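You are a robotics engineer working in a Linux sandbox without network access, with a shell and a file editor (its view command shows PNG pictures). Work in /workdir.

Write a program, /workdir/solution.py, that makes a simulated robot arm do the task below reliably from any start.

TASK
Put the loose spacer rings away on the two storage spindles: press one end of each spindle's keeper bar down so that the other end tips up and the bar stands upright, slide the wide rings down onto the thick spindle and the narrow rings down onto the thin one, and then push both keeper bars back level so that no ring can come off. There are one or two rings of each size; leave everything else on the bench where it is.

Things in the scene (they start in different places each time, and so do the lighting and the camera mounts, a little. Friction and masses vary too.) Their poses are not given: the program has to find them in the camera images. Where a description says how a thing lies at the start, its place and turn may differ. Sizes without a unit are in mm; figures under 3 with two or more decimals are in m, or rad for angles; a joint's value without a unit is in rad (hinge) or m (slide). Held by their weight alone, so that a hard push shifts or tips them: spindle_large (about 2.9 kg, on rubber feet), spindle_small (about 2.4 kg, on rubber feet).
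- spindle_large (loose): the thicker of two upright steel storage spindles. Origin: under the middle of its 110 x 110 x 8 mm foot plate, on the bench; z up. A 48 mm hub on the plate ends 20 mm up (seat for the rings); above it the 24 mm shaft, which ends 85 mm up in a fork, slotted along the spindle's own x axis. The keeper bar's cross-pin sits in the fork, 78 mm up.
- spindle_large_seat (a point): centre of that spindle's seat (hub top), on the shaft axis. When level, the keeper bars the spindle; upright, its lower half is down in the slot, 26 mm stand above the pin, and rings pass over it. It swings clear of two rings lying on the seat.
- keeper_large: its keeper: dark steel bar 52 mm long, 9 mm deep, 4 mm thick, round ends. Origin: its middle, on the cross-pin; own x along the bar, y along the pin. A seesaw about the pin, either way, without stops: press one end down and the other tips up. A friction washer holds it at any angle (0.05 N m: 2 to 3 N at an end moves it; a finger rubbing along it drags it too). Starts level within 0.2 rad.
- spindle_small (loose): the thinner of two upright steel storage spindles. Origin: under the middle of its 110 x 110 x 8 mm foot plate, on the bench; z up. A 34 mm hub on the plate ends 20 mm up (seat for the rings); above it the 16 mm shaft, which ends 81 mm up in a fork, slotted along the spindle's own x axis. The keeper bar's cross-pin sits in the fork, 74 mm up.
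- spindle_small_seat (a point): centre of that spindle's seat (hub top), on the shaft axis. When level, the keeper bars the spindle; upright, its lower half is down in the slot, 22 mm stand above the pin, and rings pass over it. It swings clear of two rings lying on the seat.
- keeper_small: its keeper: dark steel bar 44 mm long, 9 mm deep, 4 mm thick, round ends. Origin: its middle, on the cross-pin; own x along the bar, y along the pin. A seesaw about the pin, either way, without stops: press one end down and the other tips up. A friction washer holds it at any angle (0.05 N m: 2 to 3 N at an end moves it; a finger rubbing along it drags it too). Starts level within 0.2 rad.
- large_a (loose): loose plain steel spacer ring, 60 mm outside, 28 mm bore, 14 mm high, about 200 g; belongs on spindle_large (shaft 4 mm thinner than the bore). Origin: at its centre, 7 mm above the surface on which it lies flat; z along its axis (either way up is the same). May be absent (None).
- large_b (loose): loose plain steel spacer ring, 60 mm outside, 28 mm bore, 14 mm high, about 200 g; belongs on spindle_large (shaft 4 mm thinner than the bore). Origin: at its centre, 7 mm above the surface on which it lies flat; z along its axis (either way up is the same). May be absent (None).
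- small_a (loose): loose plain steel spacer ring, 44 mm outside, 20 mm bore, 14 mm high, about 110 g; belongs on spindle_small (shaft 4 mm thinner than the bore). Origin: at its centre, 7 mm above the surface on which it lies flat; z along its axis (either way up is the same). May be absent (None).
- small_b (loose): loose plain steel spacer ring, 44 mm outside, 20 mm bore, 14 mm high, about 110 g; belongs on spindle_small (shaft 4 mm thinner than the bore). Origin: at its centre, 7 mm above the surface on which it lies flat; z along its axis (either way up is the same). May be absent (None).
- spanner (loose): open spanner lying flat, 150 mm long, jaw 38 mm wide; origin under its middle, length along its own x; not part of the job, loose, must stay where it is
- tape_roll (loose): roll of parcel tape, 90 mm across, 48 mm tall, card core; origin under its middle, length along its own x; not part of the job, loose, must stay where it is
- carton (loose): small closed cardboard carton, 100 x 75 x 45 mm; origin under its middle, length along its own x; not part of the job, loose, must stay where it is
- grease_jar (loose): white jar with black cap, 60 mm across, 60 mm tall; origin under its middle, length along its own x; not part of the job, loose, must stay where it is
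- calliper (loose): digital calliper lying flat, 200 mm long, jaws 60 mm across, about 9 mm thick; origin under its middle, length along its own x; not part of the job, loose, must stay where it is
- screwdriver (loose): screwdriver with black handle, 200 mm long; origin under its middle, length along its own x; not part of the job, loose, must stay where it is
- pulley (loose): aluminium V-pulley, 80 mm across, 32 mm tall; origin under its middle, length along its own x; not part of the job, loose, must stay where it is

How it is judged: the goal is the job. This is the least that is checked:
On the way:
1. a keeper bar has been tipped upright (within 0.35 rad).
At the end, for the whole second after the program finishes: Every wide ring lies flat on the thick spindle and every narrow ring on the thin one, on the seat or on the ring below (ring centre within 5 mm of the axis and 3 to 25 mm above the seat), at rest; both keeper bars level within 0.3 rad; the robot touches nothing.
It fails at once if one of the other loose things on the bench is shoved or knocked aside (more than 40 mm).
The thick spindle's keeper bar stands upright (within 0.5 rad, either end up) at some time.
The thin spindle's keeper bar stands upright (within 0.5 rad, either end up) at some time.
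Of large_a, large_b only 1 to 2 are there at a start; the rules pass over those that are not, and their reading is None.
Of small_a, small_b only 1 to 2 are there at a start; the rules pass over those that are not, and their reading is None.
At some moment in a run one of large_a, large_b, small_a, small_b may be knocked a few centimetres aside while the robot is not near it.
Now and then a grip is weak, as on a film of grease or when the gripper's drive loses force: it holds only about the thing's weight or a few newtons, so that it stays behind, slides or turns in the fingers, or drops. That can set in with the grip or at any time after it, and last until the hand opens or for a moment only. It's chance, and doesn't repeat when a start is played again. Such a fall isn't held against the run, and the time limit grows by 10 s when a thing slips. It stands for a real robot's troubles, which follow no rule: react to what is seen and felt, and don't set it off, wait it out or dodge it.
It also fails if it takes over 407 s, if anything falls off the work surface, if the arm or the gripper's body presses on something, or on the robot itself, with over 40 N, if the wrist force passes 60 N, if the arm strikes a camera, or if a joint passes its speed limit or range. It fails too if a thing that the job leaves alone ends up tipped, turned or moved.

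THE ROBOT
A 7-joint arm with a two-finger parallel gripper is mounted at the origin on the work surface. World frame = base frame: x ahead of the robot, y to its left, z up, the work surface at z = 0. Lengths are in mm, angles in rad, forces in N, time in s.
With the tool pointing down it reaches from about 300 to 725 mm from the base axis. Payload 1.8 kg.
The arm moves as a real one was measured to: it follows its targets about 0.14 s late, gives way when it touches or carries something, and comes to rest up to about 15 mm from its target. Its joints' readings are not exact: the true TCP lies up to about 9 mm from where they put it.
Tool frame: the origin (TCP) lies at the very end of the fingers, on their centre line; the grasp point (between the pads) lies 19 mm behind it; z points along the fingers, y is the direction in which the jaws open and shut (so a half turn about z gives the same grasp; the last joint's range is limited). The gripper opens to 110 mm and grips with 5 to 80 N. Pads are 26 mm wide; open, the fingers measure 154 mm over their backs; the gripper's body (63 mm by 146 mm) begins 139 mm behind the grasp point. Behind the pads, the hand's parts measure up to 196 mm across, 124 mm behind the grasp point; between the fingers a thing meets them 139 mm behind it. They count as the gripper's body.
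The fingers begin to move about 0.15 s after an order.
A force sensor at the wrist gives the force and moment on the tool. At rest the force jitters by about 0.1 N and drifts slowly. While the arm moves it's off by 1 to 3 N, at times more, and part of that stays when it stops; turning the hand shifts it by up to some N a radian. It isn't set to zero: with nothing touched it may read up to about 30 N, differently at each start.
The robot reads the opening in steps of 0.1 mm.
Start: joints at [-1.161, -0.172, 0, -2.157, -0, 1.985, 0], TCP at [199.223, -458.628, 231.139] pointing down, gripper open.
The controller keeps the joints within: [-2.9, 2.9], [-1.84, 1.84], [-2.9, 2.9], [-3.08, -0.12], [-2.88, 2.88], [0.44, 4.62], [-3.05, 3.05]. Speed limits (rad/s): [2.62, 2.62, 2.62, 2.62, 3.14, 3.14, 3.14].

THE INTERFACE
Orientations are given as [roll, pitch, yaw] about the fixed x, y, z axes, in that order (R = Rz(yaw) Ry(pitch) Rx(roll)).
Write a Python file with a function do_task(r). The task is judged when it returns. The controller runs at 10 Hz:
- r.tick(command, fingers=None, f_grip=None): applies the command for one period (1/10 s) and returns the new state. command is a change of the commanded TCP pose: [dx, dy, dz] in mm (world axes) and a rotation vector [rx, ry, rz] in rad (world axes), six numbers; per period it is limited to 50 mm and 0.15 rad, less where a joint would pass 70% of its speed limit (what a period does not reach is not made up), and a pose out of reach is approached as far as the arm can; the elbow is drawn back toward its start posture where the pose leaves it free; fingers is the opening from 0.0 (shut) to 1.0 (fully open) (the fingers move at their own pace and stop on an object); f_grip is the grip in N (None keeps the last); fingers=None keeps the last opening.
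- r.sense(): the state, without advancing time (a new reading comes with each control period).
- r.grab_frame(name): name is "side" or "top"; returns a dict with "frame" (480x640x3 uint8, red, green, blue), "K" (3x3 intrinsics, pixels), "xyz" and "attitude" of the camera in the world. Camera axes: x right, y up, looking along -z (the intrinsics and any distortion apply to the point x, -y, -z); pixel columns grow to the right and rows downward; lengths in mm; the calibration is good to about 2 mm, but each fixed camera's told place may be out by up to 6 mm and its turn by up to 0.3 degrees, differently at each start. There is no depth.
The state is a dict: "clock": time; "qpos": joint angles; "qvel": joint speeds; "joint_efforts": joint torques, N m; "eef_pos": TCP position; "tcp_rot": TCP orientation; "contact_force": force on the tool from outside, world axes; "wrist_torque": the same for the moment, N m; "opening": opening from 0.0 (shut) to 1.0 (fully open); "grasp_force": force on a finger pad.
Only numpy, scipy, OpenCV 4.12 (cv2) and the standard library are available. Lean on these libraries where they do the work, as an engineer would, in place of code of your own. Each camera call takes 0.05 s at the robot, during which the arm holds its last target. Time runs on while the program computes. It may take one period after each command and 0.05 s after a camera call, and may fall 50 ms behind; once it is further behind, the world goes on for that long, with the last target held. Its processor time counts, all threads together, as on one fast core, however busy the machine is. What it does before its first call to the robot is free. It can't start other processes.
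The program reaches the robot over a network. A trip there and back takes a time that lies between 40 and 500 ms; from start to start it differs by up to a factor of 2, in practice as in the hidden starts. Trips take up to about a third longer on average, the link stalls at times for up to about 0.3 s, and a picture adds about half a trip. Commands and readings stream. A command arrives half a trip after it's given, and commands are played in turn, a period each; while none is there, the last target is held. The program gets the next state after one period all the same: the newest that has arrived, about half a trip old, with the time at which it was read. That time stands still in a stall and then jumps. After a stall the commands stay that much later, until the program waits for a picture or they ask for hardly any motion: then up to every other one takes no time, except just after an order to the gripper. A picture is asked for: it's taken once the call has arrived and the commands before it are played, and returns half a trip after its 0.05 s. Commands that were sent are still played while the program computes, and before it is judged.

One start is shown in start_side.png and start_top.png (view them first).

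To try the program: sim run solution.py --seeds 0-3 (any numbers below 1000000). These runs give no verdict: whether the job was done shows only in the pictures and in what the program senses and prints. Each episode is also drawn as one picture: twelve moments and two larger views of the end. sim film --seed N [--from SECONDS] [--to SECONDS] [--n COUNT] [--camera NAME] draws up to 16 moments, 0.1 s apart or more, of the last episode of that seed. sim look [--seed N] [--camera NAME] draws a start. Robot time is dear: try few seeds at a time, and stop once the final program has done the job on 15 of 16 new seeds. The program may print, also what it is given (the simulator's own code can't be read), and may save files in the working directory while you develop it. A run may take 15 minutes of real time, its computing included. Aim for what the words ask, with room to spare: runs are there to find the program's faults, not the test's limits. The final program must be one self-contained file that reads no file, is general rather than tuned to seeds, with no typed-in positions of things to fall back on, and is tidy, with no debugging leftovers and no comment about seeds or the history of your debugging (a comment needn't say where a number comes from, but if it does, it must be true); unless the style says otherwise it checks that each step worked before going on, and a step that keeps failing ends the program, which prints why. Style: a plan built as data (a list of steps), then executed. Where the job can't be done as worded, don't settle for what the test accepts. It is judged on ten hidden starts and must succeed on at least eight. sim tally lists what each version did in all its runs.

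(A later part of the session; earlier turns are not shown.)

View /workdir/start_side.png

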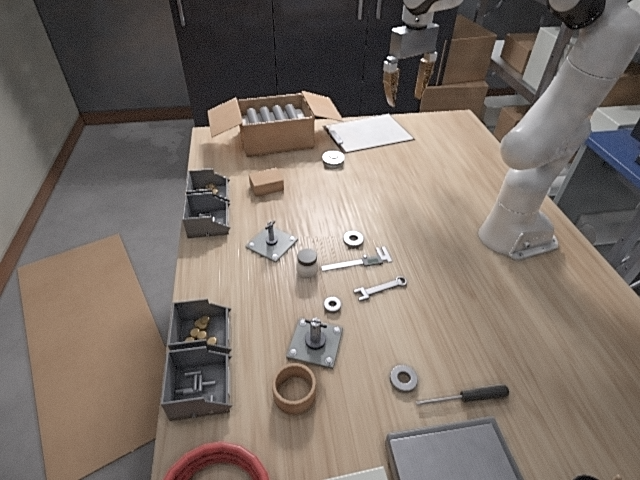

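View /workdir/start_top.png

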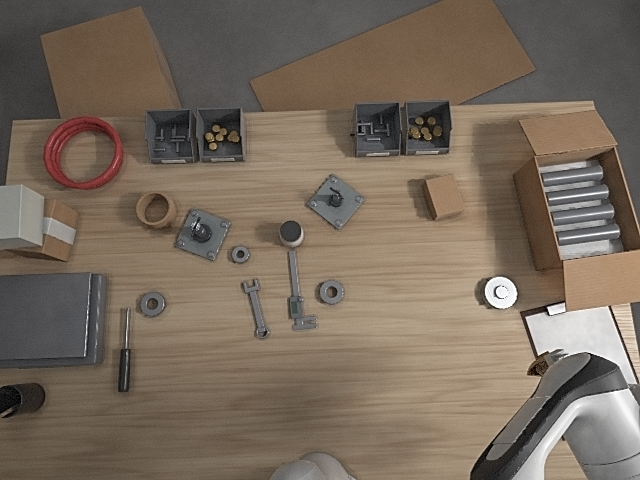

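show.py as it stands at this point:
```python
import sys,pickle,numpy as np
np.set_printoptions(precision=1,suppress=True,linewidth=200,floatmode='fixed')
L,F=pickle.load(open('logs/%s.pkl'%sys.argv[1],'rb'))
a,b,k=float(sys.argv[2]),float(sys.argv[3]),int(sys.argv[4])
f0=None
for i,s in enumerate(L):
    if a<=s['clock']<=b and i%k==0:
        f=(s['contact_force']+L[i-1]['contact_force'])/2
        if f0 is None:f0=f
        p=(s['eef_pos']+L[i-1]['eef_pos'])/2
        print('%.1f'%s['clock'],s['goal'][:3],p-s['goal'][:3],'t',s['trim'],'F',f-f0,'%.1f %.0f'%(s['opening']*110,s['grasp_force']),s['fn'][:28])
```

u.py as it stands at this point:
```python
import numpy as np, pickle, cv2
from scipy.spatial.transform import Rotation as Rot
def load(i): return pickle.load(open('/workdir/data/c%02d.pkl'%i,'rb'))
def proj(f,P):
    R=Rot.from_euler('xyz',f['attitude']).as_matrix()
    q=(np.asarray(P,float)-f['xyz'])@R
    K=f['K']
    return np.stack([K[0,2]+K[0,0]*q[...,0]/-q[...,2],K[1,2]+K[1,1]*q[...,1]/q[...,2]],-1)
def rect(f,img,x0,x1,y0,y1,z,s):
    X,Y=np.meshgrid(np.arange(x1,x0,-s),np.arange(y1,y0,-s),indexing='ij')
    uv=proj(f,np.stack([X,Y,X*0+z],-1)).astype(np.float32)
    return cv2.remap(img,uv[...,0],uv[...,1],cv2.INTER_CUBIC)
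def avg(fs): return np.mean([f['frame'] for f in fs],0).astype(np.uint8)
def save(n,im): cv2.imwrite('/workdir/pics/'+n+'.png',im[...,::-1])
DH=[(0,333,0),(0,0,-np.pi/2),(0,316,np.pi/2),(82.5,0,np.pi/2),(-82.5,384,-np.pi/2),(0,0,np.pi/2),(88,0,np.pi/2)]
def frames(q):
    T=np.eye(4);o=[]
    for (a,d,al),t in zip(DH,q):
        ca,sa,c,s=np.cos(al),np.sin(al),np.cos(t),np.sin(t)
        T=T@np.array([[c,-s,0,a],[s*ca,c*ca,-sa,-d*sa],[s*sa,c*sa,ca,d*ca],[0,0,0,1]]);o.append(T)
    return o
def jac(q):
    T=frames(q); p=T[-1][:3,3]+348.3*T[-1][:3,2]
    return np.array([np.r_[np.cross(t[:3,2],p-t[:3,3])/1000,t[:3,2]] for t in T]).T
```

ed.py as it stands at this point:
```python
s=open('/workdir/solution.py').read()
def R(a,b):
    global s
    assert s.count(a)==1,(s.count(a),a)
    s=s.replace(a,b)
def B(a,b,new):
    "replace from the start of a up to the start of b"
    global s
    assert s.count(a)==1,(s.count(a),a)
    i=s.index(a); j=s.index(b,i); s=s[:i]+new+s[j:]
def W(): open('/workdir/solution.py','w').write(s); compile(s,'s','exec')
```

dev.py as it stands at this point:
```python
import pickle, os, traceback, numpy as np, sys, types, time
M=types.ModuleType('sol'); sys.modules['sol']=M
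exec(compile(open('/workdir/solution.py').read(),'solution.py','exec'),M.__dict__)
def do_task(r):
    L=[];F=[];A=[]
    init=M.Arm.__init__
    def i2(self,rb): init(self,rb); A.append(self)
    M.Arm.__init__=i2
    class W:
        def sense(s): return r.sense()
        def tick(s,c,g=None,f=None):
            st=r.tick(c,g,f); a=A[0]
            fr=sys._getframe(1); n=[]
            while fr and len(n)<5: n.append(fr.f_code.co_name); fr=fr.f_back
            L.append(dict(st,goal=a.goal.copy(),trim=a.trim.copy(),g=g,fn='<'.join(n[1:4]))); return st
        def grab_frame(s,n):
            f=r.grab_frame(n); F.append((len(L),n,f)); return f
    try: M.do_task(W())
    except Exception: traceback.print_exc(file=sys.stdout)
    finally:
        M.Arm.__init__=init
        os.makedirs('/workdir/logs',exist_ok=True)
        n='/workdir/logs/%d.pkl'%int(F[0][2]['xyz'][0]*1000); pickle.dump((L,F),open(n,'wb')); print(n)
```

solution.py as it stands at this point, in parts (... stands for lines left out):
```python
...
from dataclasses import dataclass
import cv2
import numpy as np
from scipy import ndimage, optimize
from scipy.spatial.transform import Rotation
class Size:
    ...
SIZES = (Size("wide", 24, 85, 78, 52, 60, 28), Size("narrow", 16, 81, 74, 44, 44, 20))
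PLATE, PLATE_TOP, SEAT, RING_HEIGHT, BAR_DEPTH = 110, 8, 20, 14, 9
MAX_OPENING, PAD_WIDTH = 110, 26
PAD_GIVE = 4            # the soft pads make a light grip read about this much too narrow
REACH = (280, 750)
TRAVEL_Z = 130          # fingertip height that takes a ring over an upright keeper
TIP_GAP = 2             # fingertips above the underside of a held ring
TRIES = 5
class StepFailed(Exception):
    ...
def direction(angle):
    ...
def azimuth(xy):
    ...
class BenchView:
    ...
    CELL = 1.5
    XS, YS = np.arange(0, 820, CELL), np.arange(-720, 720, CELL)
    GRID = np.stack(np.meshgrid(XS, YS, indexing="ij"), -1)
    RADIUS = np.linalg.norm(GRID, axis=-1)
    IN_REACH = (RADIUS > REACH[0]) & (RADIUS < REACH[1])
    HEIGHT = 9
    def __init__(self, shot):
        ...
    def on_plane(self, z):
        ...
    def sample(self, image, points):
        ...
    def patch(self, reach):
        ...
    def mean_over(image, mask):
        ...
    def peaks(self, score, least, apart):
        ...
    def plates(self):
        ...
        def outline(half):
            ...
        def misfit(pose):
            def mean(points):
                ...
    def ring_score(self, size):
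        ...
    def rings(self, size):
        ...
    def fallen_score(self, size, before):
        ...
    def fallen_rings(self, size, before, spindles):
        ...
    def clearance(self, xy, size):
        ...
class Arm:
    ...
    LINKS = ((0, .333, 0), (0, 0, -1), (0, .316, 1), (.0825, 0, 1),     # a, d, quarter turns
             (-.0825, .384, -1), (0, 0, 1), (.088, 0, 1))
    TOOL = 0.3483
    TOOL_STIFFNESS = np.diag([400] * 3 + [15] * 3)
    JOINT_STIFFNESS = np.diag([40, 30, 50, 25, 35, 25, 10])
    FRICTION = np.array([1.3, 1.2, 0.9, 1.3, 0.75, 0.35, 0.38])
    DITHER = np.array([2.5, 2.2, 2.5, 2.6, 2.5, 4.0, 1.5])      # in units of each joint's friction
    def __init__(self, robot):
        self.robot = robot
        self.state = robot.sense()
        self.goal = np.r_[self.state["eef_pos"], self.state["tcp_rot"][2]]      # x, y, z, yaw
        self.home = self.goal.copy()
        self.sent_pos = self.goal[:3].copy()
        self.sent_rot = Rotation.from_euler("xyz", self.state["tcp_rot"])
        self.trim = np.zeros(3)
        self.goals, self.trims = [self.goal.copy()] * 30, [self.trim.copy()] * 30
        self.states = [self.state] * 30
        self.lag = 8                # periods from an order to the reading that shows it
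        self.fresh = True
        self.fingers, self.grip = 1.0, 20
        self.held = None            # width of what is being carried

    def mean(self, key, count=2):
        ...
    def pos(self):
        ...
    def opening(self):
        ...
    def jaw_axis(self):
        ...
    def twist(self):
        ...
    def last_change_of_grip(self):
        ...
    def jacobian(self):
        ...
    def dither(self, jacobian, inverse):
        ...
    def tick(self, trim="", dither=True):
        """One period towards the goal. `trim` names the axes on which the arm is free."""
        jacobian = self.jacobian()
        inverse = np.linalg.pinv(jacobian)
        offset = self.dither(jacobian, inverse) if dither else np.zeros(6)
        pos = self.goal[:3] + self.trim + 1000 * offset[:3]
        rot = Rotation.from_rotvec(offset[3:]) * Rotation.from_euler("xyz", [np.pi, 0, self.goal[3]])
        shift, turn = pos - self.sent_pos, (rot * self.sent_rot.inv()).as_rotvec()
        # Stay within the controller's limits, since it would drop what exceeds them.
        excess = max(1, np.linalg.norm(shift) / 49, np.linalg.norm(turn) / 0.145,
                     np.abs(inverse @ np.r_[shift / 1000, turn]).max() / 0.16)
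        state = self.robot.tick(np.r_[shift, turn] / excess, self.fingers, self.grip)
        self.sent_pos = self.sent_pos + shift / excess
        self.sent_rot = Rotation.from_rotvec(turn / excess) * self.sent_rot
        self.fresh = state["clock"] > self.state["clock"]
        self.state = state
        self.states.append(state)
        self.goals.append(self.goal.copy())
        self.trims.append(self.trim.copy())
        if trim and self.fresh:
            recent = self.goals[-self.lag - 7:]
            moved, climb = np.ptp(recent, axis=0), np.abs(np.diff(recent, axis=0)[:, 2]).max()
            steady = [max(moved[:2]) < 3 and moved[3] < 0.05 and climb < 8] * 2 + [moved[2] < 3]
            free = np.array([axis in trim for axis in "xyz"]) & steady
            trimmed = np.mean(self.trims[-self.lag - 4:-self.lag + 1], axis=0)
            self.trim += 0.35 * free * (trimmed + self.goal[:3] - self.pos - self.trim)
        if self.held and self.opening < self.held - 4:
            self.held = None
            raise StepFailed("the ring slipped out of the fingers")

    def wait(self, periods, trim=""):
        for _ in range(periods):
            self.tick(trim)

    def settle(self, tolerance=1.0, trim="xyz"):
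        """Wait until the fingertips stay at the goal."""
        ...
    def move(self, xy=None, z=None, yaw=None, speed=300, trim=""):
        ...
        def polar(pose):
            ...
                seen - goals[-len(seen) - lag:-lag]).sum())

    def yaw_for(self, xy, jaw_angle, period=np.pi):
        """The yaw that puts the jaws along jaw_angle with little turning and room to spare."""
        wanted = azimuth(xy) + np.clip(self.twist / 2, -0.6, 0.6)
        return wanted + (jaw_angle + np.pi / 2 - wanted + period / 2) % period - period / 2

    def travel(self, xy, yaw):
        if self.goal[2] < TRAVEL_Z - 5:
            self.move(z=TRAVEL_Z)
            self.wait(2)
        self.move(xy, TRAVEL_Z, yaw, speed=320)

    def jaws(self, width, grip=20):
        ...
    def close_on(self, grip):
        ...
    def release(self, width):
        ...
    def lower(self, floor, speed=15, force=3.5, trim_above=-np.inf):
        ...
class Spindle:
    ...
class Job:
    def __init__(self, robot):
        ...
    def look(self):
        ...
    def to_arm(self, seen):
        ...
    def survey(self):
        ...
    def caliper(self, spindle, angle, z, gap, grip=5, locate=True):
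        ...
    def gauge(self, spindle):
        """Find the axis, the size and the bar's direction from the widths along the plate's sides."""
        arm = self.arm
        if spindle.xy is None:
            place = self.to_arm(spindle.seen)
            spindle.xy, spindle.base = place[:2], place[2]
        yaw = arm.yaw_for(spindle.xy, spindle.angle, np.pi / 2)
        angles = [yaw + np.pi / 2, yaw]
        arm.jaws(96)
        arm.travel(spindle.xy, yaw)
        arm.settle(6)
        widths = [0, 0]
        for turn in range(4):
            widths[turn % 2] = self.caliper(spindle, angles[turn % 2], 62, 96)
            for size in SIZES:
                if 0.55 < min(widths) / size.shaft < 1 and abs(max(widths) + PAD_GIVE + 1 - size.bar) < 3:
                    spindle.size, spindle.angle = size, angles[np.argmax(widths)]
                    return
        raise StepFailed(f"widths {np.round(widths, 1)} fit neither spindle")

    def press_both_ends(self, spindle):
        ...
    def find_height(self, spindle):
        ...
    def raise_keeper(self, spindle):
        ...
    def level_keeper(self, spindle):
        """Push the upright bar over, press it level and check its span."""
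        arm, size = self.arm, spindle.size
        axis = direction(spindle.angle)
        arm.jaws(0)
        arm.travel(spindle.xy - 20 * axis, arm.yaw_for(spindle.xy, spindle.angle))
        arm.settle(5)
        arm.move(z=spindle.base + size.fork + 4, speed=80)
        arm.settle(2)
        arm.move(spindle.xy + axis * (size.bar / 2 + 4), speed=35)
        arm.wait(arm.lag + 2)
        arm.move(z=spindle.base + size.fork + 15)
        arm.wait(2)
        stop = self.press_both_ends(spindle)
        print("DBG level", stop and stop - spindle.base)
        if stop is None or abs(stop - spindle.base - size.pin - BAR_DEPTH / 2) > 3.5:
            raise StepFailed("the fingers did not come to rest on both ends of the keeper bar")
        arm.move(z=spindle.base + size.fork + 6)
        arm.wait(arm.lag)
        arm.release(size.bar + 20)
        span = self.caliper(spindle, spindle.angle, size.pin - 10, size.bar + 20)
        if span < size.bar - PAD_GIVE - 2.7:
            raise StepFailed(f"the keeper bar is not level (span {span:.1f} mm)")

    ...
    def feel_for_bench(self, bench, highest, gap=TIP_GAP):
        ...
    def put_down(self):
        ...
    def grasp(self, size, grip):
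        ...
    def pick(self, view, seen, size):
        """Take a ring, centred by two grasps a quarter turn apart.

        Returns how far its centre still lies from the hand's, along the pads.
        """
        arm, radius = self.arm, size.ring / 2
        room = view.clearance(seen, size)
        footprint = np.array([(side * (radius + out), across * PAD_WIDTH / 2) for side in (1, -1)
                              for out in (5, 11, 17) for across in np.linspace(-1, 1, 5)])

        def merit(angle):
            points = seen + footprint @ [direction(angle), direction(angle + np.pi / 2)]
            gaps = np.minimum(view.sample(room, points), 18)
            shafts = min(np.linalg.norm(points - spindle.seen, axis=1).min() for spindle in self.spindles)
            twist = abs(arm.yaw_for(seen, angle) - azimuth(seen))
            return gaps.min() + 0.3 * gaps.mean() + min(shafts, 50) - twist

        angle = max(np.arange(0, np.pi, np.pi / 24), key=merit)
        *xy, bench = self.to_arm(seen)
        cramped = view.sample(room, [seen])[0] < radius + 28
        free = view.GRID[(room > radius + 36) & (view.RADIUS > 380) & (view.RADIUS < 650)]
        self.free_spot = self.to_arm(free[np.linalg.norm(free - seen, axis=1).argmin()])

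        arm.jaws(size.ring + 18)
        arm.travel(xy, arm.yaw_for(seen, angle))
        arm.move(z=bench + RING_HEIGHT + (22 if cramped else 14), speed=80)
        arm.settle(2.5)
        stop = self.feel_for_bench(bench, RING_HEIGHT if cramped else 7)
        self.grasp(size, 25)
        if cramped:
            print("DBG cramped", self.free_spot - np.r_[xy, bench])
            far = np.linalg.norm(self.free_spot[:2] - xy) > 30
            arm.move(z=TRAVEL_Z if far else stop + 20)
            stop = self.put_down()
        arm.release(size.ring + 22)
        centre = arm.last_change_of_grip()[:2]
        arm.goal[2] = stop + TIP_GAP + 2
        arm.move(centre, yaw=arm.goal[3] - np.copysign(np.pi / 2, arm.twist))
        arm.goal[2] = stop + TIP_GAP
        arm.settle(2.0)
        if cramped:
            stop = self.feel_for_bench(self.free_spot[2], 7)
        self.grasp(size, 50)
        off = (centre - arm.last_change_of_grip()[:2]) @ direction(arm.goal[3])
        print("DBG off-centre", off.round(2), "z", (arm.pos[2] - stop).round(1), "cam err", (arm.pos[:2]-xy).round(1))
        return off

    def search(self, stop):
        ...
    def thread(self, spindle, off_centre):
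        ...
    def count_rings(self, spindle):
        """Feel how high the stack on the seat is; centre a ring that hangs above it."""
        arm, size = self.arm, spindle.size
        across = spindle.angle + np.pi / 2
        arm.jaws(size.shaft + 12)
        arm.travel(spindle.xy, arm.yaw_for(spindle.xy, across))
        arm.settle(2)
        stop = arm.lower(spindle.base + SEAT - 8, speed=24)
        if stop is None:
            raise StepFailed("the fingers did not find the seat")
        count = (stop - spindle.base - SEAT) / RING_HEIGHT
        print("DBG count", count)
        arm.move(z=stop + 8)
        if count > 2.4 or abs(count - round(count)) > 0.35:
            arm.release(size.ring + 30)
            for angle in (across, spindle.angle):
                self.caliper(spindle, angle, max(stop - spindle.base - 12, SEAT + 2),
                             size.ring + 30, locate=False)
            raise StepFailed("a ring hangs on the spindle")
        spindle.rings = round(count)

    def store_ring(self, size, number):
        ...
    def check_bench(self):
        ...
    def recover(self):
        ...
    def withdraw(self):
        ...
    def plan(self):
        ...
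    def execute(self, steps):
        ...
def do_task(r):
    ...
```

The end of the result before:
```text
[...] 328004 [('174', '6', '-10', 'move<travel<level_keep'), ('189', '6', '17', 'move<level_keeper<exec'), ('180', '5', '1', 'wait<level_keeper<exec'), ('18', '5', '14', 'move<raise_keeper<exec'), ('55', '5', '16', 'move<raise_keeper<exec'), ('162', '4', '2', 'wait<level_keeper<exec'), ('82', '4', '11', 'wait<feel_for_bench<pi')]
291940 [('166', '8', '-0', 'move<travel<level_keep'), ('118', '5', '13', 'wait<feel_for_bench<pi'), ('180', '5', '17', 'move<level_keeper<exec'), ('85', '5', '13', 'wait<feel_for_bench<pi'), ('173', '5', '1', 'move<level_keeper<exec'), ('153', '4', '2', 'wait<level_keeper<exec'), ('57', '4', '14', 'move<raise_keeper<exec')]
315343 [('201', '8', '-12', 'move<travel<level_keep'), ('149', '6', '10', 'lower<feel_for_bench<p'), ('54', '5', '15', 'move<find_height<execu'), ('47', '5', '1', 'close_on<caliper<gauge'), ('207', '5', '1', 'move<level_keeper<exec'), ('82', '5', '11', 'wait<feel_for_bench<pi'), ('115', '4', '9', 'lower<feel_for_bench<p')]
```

```bash
cd /workdir; python3 show.py 300837 192.8 198 2 | cut -c1-135;  python3 show.py 300837 246 256 4 | cut -c1-135; python3 -c "
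from u import *
import solution as S
L,F=pickle.load(open('logs/300837.pkl','rb'))
for k,n,f in F: print(L[k-1]['clock'] if k else 0,S.BenchView(f).plates())"
```

```text
192.9 [ 537.0 -120.3   69.8] [0.5 0.4 0.7] t [1.6 0.1 3.7] F [0.0 0.0 0.0] 52.9 0 release<caliper<level_keeper
193.1 [ 537.0 -120.3   69.8] [ 1.5 -0.0  0.9] t [1.6 0.1 3.7] F [ 1.6  0.0 -1.4] 71.7 0 release<caliper<level_keeper
193.3 [ 537.0 -120.3   78.6] [ 1.9 -0.3 -8.1] t [1.6 0.1 3.7] F [ 1.5  0.0 -1.7] 71.9 0 move<travel<level_keeper
193.5 [ 537.0 -120.3   99.9] [  2.1  -0.4 -29.6] t [1.6 0.1 3.7] F [ 0.7  0.2 -1.6] 72.1 0 move<travel<level_keeper
193.6 [ 537.0 -120.3  121.2] [  2.6  -0.4 -50.8] t [1.6 0.1 3.7] F [ 0.4  0.6 -2.0] 72.1 0 move<travel<level_keeper
193.9 [ 537.0 -120.3  130.0] [  0.6   1.1 -57.3] t [1.6 0.1 3.7] F [ 1.5 -0.2 -9.7] 39.3 20 move<travel<level_keeper
194.1 [ 537.0 -120.3  130.0] [  0.3   1.1 -55.6] t [1.6 0.1 3.7] F [  4.3  -0.2 -22.0] 39.3 20 wait<travel<level_keeper
194.3 [ 541.5 -112.4  130.0] [ -7.1  -6.4 -53.9] t [1.6 0.1 3.7] F [  3.9  -0.9 -29.4] 39.3 20 move<travel<level_keeper
194.3 [553.8 -89.0 130.0] [-24.2 -28.9 -53.8] t [1.6 0.1 3.7] F [  2.6   0.5 -29.1] 39.3 20 move<travel<level_keeper
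194.7 [570.5 -51.5 130.0] [-42.2 -66.1 -53.8] t [1.6 0.1 3.7] F [  1.5  -0.5 -29.1] 39.3 20 move<travel<level_keeper
194.9 [587.5  -3.0 130.0] [ -60.1 -112.5  -53.7] t [1.6 0.1 3.7] F [ -0.9  -4.7 -28.4] 39.3 20 move<travel<level_keeper
195.1 [600.9  51.5 130.0] [ -69.4 -152.6  -51.6] t [1.6 0.1 3.7] F [ -1.8  -6.0 -28.6] 39.3 20 move<travel<level_keeper
195.3 [608.8 104.8 130.0] [ -64.4 -166.6  -50.2] t [1.6 0.1 3.7] F [ -0.5  -3.4 -30.3] 39.3 20 move<travel<level_keeper
195.4 [611.7 149.5 130.0] [ -51.8 -164.0  -53.1] t [1.6 0.1 3.7] F [  0.8  -2.4 -29.4] 39.3 20 move<travel<level_keeper
195.7 [611.8 179.2 130.0] [ -34.2 -137.3  -50.9] t [1.6 0.1 3.7] F [ -0.3  -6.4 -26.1] 39.3 20 move<travel<level_keeper
195.9 [611.5 189.6 130.0] [ -29.7 -122.7  -39.5] t [1.6 0.1 3.7] F [ -4.5 -13.9 -18.2] 39.3 20 move<travel<level_keeper
196.0 [611.5 189.6 130.0] [-30.6 -92.5 -33.8] t [ 1.6  0.1 16.2] F [ -5.8 -13.5 -15.4] 39.3 20 settle<level_keeper<execute
196.3 [611.5 189.6 130.0] [-28.8 -57.2 -33.2] t [ 1.6  0.1 28.3] F [ -6.1 -12.7 -15.9] 39.3 20 settle<level_keeper<execute
196.5 [611.5 189.6 130.0] [-26.8 -41.4 -33.6] t [ 1.6  0.1 33.4] F [ -4.1 -10.9 -18.3] 39.3 20 settle<level_keeper<execute
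196.7 [611.5 189.6 130.0] [-24.2 -43.9 -31.1] t [ 1.6  0.1 35.4] F [ -3.2 -12.3 -23.7] 39.1 20 settle<level_keeper<execute
196.8 [611.5 189.6 130.0] [-17.9 -42.1 -17.0] t [ 1.6  0.1 36.6] F [-4.6 -3.3 -4.5] 2.9 0 settle<level_keeper<execute
197.1 [611.5 189.6 130.0] [ 3.4 -8.5 24.3] t [ 1.6  0.1 28.5] F [1.7 1.8 0.9] 0.5 0 settle<level_keeper<execute
197.3 [611.5 189.6 130.0] [ 5.5  0.2 34.5] t [-1.2  2.4 11.6] F [ 0.9  1.1 -1.5] 0.5 0 settle<level_keeper<execute
197.5 [611.5 189.6 130.0] [ 5.0 -1.8 32.6] t [-2.7  1.2  4.6] F [ 0.7  0.5 -1.5] 0.5 0 settle<level_keeper<execute
197.7 [611.5 189.6 130.0] [ 3.6 -2.0 27.8] t [-2.9  1.8  4.2] F [ 0.3  0.2 -0.6] 0.5 0 settle<level_keeper<execute
197.9 [611.5 189.6 130.0] [ 2.0 -1.1 18.0] t [-2.6  1.9  5.0] F [ 0.5 -0.2 -0.4] 0.5 0 settle<level_keeper<execute
246.3 [608.8 208.4  99.1] [2.8 0.4 0.4] t [-2.3  0.4  4.4] F [0.0 0.0 0.0] 23.0 0 settle<press_both_ends<level
246.7 [608.8 208.4  99.1] [1.7 0.1 0.2] t [-2.5  0.4  4.4] F [-0.3 -0.6 -0.5] 23.0 0 settle<press_both_ends<level
247.1 [608.8 208.4  97.3] [ 0.1 -0.2  2.0] t [-2.1  0.6  4.4] F [-0.5 -0.4  0.4] 23.0 0 lower<press_both_ends<level_
247.5 [608.8 208.4  90.1] [-0.5 -0.2  9.3] t [-2.1  0.6  4.4] F [ 0.3 -0.1  0.3] 23.0 0 lower<press_both_ends<level_
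247.8 [608.8 208.4  82.9] [-1.6 -0.4 13.4] t [-1.4  0.8  4.4] F [-0.2  0.1  0.8] 23.0 0 lower<press_both_ends<level_
248.2 [608.8 208.4  75.7] [-2.0 -0.4 13.3] t [-0.4  1.1  4.4] F [0.1 0.4 0.2] 23.0 0 lower<press_both_ends<level_
248.7 [608.8 208.4  68.5] [-1.5  0.3 14.7] t [-0.0  0.9  4.4] F [-0.7  0.2  2.0] 23.0 1 lower<press_both_ends<level_
249.1 [608.8 208.4  61.3] [-0.7  0.6 19.2] t [0.0 0.8 4.4] F [-1.1  0.1  4.4] 23.0 3 lower<press_both_ends<level_
249.5 [608.8 208.4  54.1] [-0.1  0.2 24.9] t [0.0 0.8 4.4] F [-1.6 -0.8  7.8] 23.1 5 lower<press_both_ends<level_
249.9 [608.8 208.4  79.0] [ 0.2  0.1 -1.2] t [0.0 0.8 4.4] F [-2.7 -0.9 11.3] 23.1 6 move<level_keeper<execute
250.3 [608.8 208.4  90.1] [  0.4   0.2 -13.5] t [0.0 0.8 4.4] F [-3.7 -1.2 12.9] 23.1 6 wait<level_keeper<execute
250.7 [608.8 208.4  90.1] [ 1.1  0.7 -4.7] t [0.0 0.8 4.4] F [-0.7 -0.3  0.4] 23.0 0 wait<level_keeper<execute
251.1 [608.8 208.4  90.1] [ 3.5  1.1 -0.1] t [0.0 0.8 4.4] F [-0.4 -0.2 -0.1] 23.0 0 release<level_keeper<execute
251.5 [608.8 208.4  90.1] [ 3.4  0.9 -0.1] t [0.0 0.8 4.4] F [ 0.3 -0.1  0.0] 24.6 0 release<level_keeper<execute
251.9 [608.8 208.8  82.1] [3.4 0.5 7.9] t [0.0 0.8 4.4] F [-0.1 -0.1  0.2] 64.0 0 move<caliper<level_keeper
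252.3 [608.7 209.4  67.1] [ 3.2 -0.2 22.7] t [0.0 0.8 4.4] F [ 0.1 -0.1  0.0] 64.0 0 settle<caliper<level_keeper
252.7 [608.7 209.4  67.1] [-0.2 -0.8  7.8] t [-1.2  1.2  4.4] F [-0.3 -0.3 -0.0] 64.0 0 settle<caliper<level_keeper
253.0 [608.7 209.4  67.1] [-1.0 -0.4  0.6] t [0.6 1.6 4.4] F [-0.2  0.4 -0.4] 64.0 0 settle<caliper<level_keeper
253.5 [608.7 209.4  67.1] [0.1 0.3 0.8] t [0.5 1.5 4.4] F [0.1 0.4 0.2] 64.0 0 close_on<caliper<level_keepe
253.9 [608.7 209.4  67.1] [0.1 5.5 0.8] t [0.5 1.5 4.4] F [0.1 1.0 0.2] 38.2 5 close_on<caliper<level_keepe
254.3 [607.9 214.7  67.1] [1.0 0.3 0.7] t [0.5 1.5 4.4] F [-0.6  1.4  0.5] 38.2 5 close_on<caliper<level_keepe
254.7 [607.9 214.8  67.1] [1.0 0.6 0.7] t [0.5 1.5 4.4] F [-0.9 -0.5  0.4] 38.1 5 release<caliper<level_keeper
255.1 [607.9 214.8  67.1] [1.4 1.1 0.7] t [0.5 1.5 4.4] F [ 0.3 -0.1  0.3] 63.6 0 release<caliper<level_keeper
255.5 [607.9 214.8  95.7] [  1.7   1.5 -28.1] t [0.5 1.5 4.4] F [-0.2 -0.1  0.4] 64.0 0 move<withdraw<execute
255.9 [607.9 214.8 142.1] [  3.7   2.3 -69.9] t [0.5 1.5 4.4] F [-0.4 -0.0 -0.3] 64.0 0 move<withdraw<execute
0 [(array([603.31605741, 204.14495708]), np.float64(0.14129809252152725)), (array([ 529.42561895, -120.63733309]), np.float64(0.8879891385095147))]
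67.35 [(array([603.20572615, 203.78091271]), np.float64(0.1437977421057592)), (array([ 529.27949212, -120.38793367]), np.float64(0.890833021110262))]
99.75 [(array([603.32614276, 203.80862762]), np.float64(0.14058886900893844)), (array([ 529.36967068, -120.56446429]), np.float64(0.8864770772370886))]
130.4 [(array([603.24309734, 203.76455239]), np.float64(0.13681696548236574)), (array([ 529.43551853, -120.55574774]), np.float64(0.8883450430369877))]
173.9583 [(array([603.28093163, 203.82309651]), np.float64(0.1406556036549345)), (array([ 529.28550667, -120.57301916]), np.float64(0.8878412389387226))]
```

```bash
cd /workdir; python3 - <<'E'
from ed import *
B("    def travel(self","    def jaws(",'''    def travel(self, xy, yaw, gap=None):
        """Rise clear of everything, only then set the jaws to `gap`, and go over to xy."""
        if self.goal[2] < TRAVEL_Z - 5:
            self.move(z=TRAVEL_Z)
            self.wait(3)
        if gap is not None:
            self.jaws(gap)
        self.move(xy, TRAVEL_Z, yaw, speed=320)

''')
R("        arm.jaws(96)\n        arm.travel(spindle.xy, yaw)\n","        arm.travel(spindle.xy, yaw, gap=96)\n")
R("        arm.jaws(0)\n        arm.travel(spindle.xy - 20 * axis, arm.yaw_for(spindle.xy, spindle.angle))","        arm.travel(spindle.xy - 20 * axis, arm.yaw_for(spindle.xy, spindle.angle), gap=0)")
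R("        arm.jaws(size.ring + 18)\n        arm.travel(xy, arm.yaw_for(seen, angle))","        arm.travel(xy, arm.yaw_for(seen, angle), gap=size.ring + 18)")
R("        arm.jaws(size.shaft + 12)\n        arm.travel(spindle.xy, arm.yaw_for(spindle.xy, across))","        arm.travel(spindle.xy, arm.yaw_for(spindle.xy, across), gap=size.shaft + 12)")
R("""(trimmed + self.goal[:3] - self.pos - self.trim)
""","""(trimmed + self.goal[:3] - self.pos - self.trim)
            self.trim = np.clip(self.trim, -12, 12)
        self.watch()

    def watch(self):
        \"\"\"Break off the step when the hand snags or loses what it carries.\"\"\"
        force = self.mean("contact_force") - self.force_zero
        was_snagged, self.snagged = self.snagged, np.hypot(*force[:2]) > 20 or not -18 < force[2] < 35
        if self.snagged and not was_snagged:
            raise StepFailed("the hand has caught on something")
""")
R("        self.held = None            # width","        self.force_zero, self.snagged = self.state[\"contact_force\"], False\n        self.held = None            # width")
R("abs(stop - spindle.base - size.pin - BAR_DEPTH / 2) > 3.5:","not -5.5 < stop - spindle.base - size.pin - BAR_DEPTH / 2 < 3:")
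W()
d=open('dev.py').read()
d=d.replace("def do_task(r):","""TH=M.Job.thread
def do_task(r):
    drops=[]
    def th(self,sp,off):
        if not hasattr(self,'drops'):
            k=int(abs(sp.seen[0]))%3; self.drops=list(DROPS[k])
        d=self.drops.pop(0) if self.drops else None
        if d is None: return TH(self,sp,off)
        a=self.arm; print('DROP',d,sp.size.name)
        a.travel(sp.xy+d,M.azimuth(sp.xy)+a.twist); sp.disturbed=True; a.settle(3)
        h=a.held; a.jaws(h+14); a.wait(5); a.jaws(0,50); a.wait(30)
    M.Job.thread=th
    try: do_task2(r)
    finally: M.Job.thread=TH
DROPS=[[(-50,0),None,(5,0),None,(0,40)],[(0,9),None,(35,-30),None,(0,0)],[(0,-60),(14,0),None,(-30,0)]]
def do_task2(r):""")
open('inj.py','w').write(d)
E
sim run inj.py --seeds 7-10 | grep -v -e "DBG caliper w=[126]" -e "DBG stop" -e "DBG off" -e gauge -e height -e "raise k.*done"
```

```text
seed 7: stopped at 427.01 s: out of time (427.01 s, 3.99 s of it while the program computed)
  peaks (forces smoothed over 0.04 s; joint_speed as a share of its limit): {'wrist_N': 19.45, 'joint_speed': 0.36}
  printed:
      0.0 s  survey the bench: done  lag 8
    DBG caliper w=48.4 xy=[ 649.1 -230.9]
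    DBG caliper w=40.3 xy=[649.7 223.2]
    DBG bench 5.116421285757171 3.3330965726133464
    DBG grasp 56.9 [ 517.2 -412.     7. ] goal [ 515.2 -410.5    7.1   -0.7]
    DBG grasp 55.4 [ 515.4 -410.9    6.9] goal [ 515.7 -410.9    7.1   -2.2]
    DROP (-50, 0) wide
     96.1 s  store wide ring 1: the ring slipped out of the fingers
    DBG count 0.18512028194427316
    DBG bench 3.2299700772631095 3.333551621430104
    DBG grasp 56.8 [ 444.5 -111.7    4.3] goal [ 4.405e+02 -1.106e+02  5.200e+00 -3.000e-01]
    DBG grasp 55.5 [ 441.9 -113.     4.7] goal [ 442.5 -111.     5.2    1.3]
    DBG thread 21.6 [1.8 0.3]
    162.6 s  store wide ring 1: done  lag 8
    DBG bench 5.0152040351323866 3.3328935445902714
    DBG grasp 54.7 [ 577.9 -244.8    6.5] goal [ 5.765e+02 -2.450e+02  7.000e+00  3.000e-01]
    DBG cramped [-3.44992671e+01 -1.03866859e+01  6.16854706e-05]
    DBG bench 4.771832793521245 3.332955230060852
    DBG bench 7.110504170758217 3.332955230060852
    DBG grasp 82.0 [ 547.6 -254.8    9. ] goal [ 545.8 -252.5    9.1   -1.3]
    197.6 s  store wide ring 2: the jaws closed to 82.0 mm, not on a wide ring
    DBG bench 4.102436398689402 3.332956395756974
    DBG grasp 54.7 [ 543.2 -248.8    6.6] goal [ 5.407e+02 -2.484e+02  6.100e+00 -1.000e-01]
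    DBG cramped [-2.69993253e+01 -7.39567586e+00  5.67915437e-05]
    DBG bench 6.179152837277483 3.333013187300661
    DBG bench 3.8054227456855942 3.333013187300661
    DBG grasp 52.8 [ 518.4 -256.9    6. ] goal [ 518.5 -256.2    5.8   -1.7]
    DROP (5, 0) wide
    233.0 s  store wide ring 2: the ring slipped out of the fingers
    DBG count 2.1254569990289296
    245.8 s  store wide ring 2: done  lag 5
    DBG bench 3.671841508423179 3.3352831922316013
    DBG grasp 38.7 [516.5 248.6   5.6] goal [5.140e+02 2.476e+02 5.700e+00 4.000e-01]
    DBG grasp 37.0 [518.6 248.5   5.1] goal [518.2 249.4   5.7   2. ]
    DBG thread 21.0 [1.6 0.7]
    277.7 s  store narrow ring 1: done  lag 5
    DBG bench 2.3218606183804464 3.334524984963586
    DBG grasp 39.0 [429.1  62.9   4.2] goal [4.27e+02 6.27e+01 4.30e+00 1.00e-01]
    DBG grasp 36.6 [429.3  62.7   4.1] goal [429.4  62.6   4.3   1.7]
    DROP (0, 40) narrow
    306.0 s  store narrow ring 2: the ring slipped out of the fingers
    DBG count 1.1368832135693252
    DBG caliper w=4.4 xy=[649.5 223.2]
    DBG bench 4.95303071329555 3.335410665045825
    DBG grasp 38.8 [631.3 310.    7.5] goal [631.7 308.7   7.    1.8]
    DBG cramped [-7.50006356e+01 -2.25982802e+01 -5.35013563e-05]
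    DBG bench 5.233309275398329 3.3353571636895114
    DBG bench 4.302403551098165 3.3353571636895114
    DBG grasp 36.7 [560.1 288.8   6.6] goal [5.592e+02 2.886e+02 6.300e+00 3.000e-01]
    DBG thread 35.9 [2.1 0.5]
    378.3 s  store narrow ring 2: done  lag 5
    382.9 s  check the bench: done  lag 7
    DBG level 78.38395760178251
    404.7 s  level keeper 1: the arm did not reach its goal
    DBG level 79.19067007403906
    /workdir/logs/287680.pkl
seed 8: ran (287.82 s, 2.73 s of it while the program computed)
  peaks (forces smoothed over 0.04 s; joint_speed as a share of its limit): {'wrist_N': 19.7, 'joint_speed': 0.37}
  printed:
      0.0 s  survey the bench: done  lag 8
    DBG caliper w=40.1 xy=[ 558.8 -235.3]
    DBG caliper w=48.5 xy=[503.7 255. ]
    DBG bench 3.3876164972997342 2.7016186995251066
    DBG grasp 56.6 [ 353.5 -295.2    5.3] goal [ 351.3 -293.4    5.4   -0.7]
    DBG grasp 55.7 [ 353.8 -293.6    4.9] goal [ 353.  -294.9    5.4   -2.2]
    DROP (-50, 0) wide
     91.7 s  store wide ring 1: the ring slipped out of the fingers
    DBG count 0.1438368782979223
    DBG bench 3.8011062796204573 2.427548178535014
    DBG grasp 56.4 [397.1 304.3   5.3] goal [3.943e+02 3.039e+02 5.800e+00 1.000e-01]
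    DBG grasp 55.8 [396.5 304.5   5.7] goal [396.5 304.9   5.8   1.7]
    DBG thread 22.2 [0.7 1.1]
    155.1 s  store wide ring 1: done  lag 5
    DBG bench 3.7856250091537724 2.507998491344642
    DBG grasp 56.9 [523.   66.5   5.9] goal [5.195e+02 6.600e+01 5.800e+00 1.000e-01]
    DBG grasp 55.4 [521.4  66.4   5.3] goal [521.6  65.8   5.8  -1.4]
    DROP (5, 0) wide
    182.1 s  store wide ring 2: the ring slipped out of the fingers
    DBG count 2.175349464757523
    195.2 s  store wide ring 2: done  lag 5
    DBG bench 3.169270689863904 2.640854517708954
    DBG grasp 40.8 [436.8 -61.9   4.2] goal [ 4.335e+02 -6.150e+01  5.200e+00 -1.000e-01]
    DBG cramped [-1.20245912e+01  4.45402857e-02 -3.27664764e-03]
    DBG bench 3.9615559572891077 2.637577870064238
    DBG bench 3.5292358826804398 2.637577870064238
    DBG grasp 39.6 [427.5 -63.5   4.8] goal [427.6 -62.4   5.5  -1.7]
    DBG thread 21.7 [ 1.9 -1.2]
    237.2 s  store narrow ring 1: done  lag 7
    240.8 s  check the bench: done  lag 7
    DBG level 77.59757277733038
    DBG caliper w=40.4 xy=[ 558.9 -235.4]
    263.4 s  level keeper 1: done  lag 5
    DBG level 82.57110967031281
    DBG caliper w=48.4 xy=[503.4 255.3]
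    284.4 s  level keeper 2: done  lag 7
    286.1 s  withdraw: done  lag 7
    /workdir/logs/322837.pkl
seed 9: ran (241.65 s, 5.24 s of it while the program computed)
  peaks (forces smoothed over 0.04 s; joint_speed as a share of its limit): {'wrist_N': 20.11, 'joint_speed': 0.35}
  printed:
      0.0 s  survey the bench: done  lag 8
    DBG caliper w=48.4 xy=[ 661.9 -127.3]
    DBG caliper w=40.4 xy=[701.   57.6]
    DBG bench 4.166922492384659 3.4456219433804085
    DBG grasp 56.9 [ 483.  -257.5    6.4] goal [ 480.1 -255.9    6.2   -0.5]
    DBG grasp 55.3 [ 482.1 -257.9    6.1] goal [ 482.3 -257.7    6.2    1. ]
    DROP (0, -60) wide
     99.7 s  store wide ring 1: the ring slipped out of the fingers
    DBG count 0.15720235647484845
    DBG bench 3.0592715843909666 3.6400194784957507
    DBG grasp 56.9 [401.6 159.5   4.2] goal [399.  158.3   5.1   0.4]
    DBG grasp 55.4 [400.8 158.5   4.4] goal [400.9 158.5   5.1  -1.2]
    DROP (14, 0) wide
    161.9 s  store wide ring 1: the ring slipped out of the fingers
    DBG count 0.09741440753787245
    DBG caliper w=5.1 xy=[ 661.1 -126.7]
    DBG bench 6.94554921856485 3.5323110225580807
    DBG grasp 0.5 [  79.7 -666.2    8.9] goal [  79.4 -663.6    8.9   -1.4]
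    211.2 s  store wide ring 1: the jaws closed to 0.5 mm, not on a wide ring
    DBG bench 4.064666305169726 3.5354826658756595
    DBG grasp 0.5 [  24.6 -596.     5.9] goal [  24.9 -593.1    6.1   -1.7]
    226.1 s  store wide ring 1: the jaws closed to 0.5 mm, not on a wide ring
    DBG bench 3.85614399689925 3.535265112327563
    DBG grasp 0.5 [  28.  -594.2    5.7] goal [  28.  -591.5    5.9   -1.6]
    239.9 s  store wide ring 1: the jaws closed to 0.5 mm, not on a wide ring
    stopping: 'store wide ring 1' failed 5 times
    /workdir/logs/301250.pkl
seed 10: ran (377.21 s, 2.56 s of it while the program computed)
  peaks (forces smoothed over 0.04 s; joint_speed as a share of its limit): {'wrist_N': 19.95, 'joint_speed': 0.36}
  printed:
      0.0 s  survey the bench: done  lag 8
    DBG caliper w=40.2 xy=[ 602.2 -201.6]
    DBG caliper w=47.7 xy=[542.2  66.7]
    DBG bench 4.558885196679562 2.5125656684722166
    DBG grasp 56.9 [521.2 314.    6.6] goal [5.185e+02 3.126e+02 6.600e+00 5.000e-01]
    DBG grasp 53.2 [520.3 313.4   6. ] goal [520.2 313.7   6.6   2.1]
    DROP (-50, 0) wide
     95.8 s  store wide ring 1: the ring slipped out of the fingers
    DBG count 0.08909482497826053
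    DBG caliper w=5.1 xy=[542.3  67. ]
    DBG bench 2.477012224701796 2.48556357424158
    DBG grasp 55.1 [445.   38.2   4. ] goal [4.424e+02 3.720e+01 4.500e+00 4.000e-01]
    DBG cramped [-3.14996777e+01  6.74989068e+01  2.29674055e-04]
    DBG bench 2.672705527382236 2.485793248296155
    DBG bench 2.590142314012021 2.485793248296155
    DBG grasp 53.2 [412.6 105.6   4. ] goal [412.6 105.5   4.6  -1.2]
    DBG thread 20.9 [1.3 0.3]
    168.1 s  store wide ring 1: done  lag 7
    DBG bench 4.377431015565971 2.8546009979921614
    DBG grasp 38.8 [ 491.  -400.3    6.6] goal [ 489.  -398.7    6.4   -0.7]
    DBG grasp 36.6 [ 489.7 -399.2    6.2] goal [ 489.8 -399.4    6.4   -2.2]
    DROP (5, 0) narrow
    194.2 s  store narrow ring 1: the ring slipped out of the fingers
    DBG count 1.1277413161324006
    DBG caliper w=4.4 xy=[ 606.5 -203.8]
    223.0 s  store narrow ring 1: done  lag 6
    DBG bench 4.166677055809208 2.7738198163912555
    DBG grasp 38.9 [593.4 -93.    5.4] goal [592.4 -91.4   6.2  -1. ]
    DBG cramped [-0.08040879 18.27275787 -0.05730439]
    DBG bench 5.156686905668753 2.7165154235622837
    DBG bench 3.8157578727449364 2.7165154235622837
    DBG grasp 36.5 [597.2 -74.9   6.4] goal [ 5.966e+02 -7.530e+01  5.800e+00  5.000e-01]
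    DBG thread 36.0 [ 2.2 -0. ]
    262.1 s  store narrow ring 2: done  lag 5
    265.9 s  check the bench: done  lag 7
    DBG level 74.62404130252293
    288.2 s  level keeper 1: the arm did not reach its goal
    DBG level 75.27838987682432
    DBG caliper w=38.0 xy=[ 606.6 -203.7]
    308.9 s  level keeper 1: done  lag 6
    DBG level 78.43163457711007
    330.1 s  level keeper 2: the arm did not reach its goal
    DBG level 78.70791266611747
    355.8 s  level keeper 2: the arm did not reach its goal
    DBG level 76.61652183498809
    370.4 s  level keeper 2: the fingers did not come to rest on both ends of the keeper bar
    372.9 s  level keeper 2: the jaws did not open
    375.4 s  level keeper 2: the jaws did not open
    stopping: 'level keeper 2' failed 5 times
    /workdir/logs/327690.pkl
seed 7 drawn, picture: /workdir/pics/film_34_7.png
seed 8 drawn, picture: /workdir/pics/film_34_8.png
seed 9 drawn, picture: /workdir/pics/film_34_9.png
seed 10 drawn, picture: /workdir/pics/film_34_10.png
4 run
```

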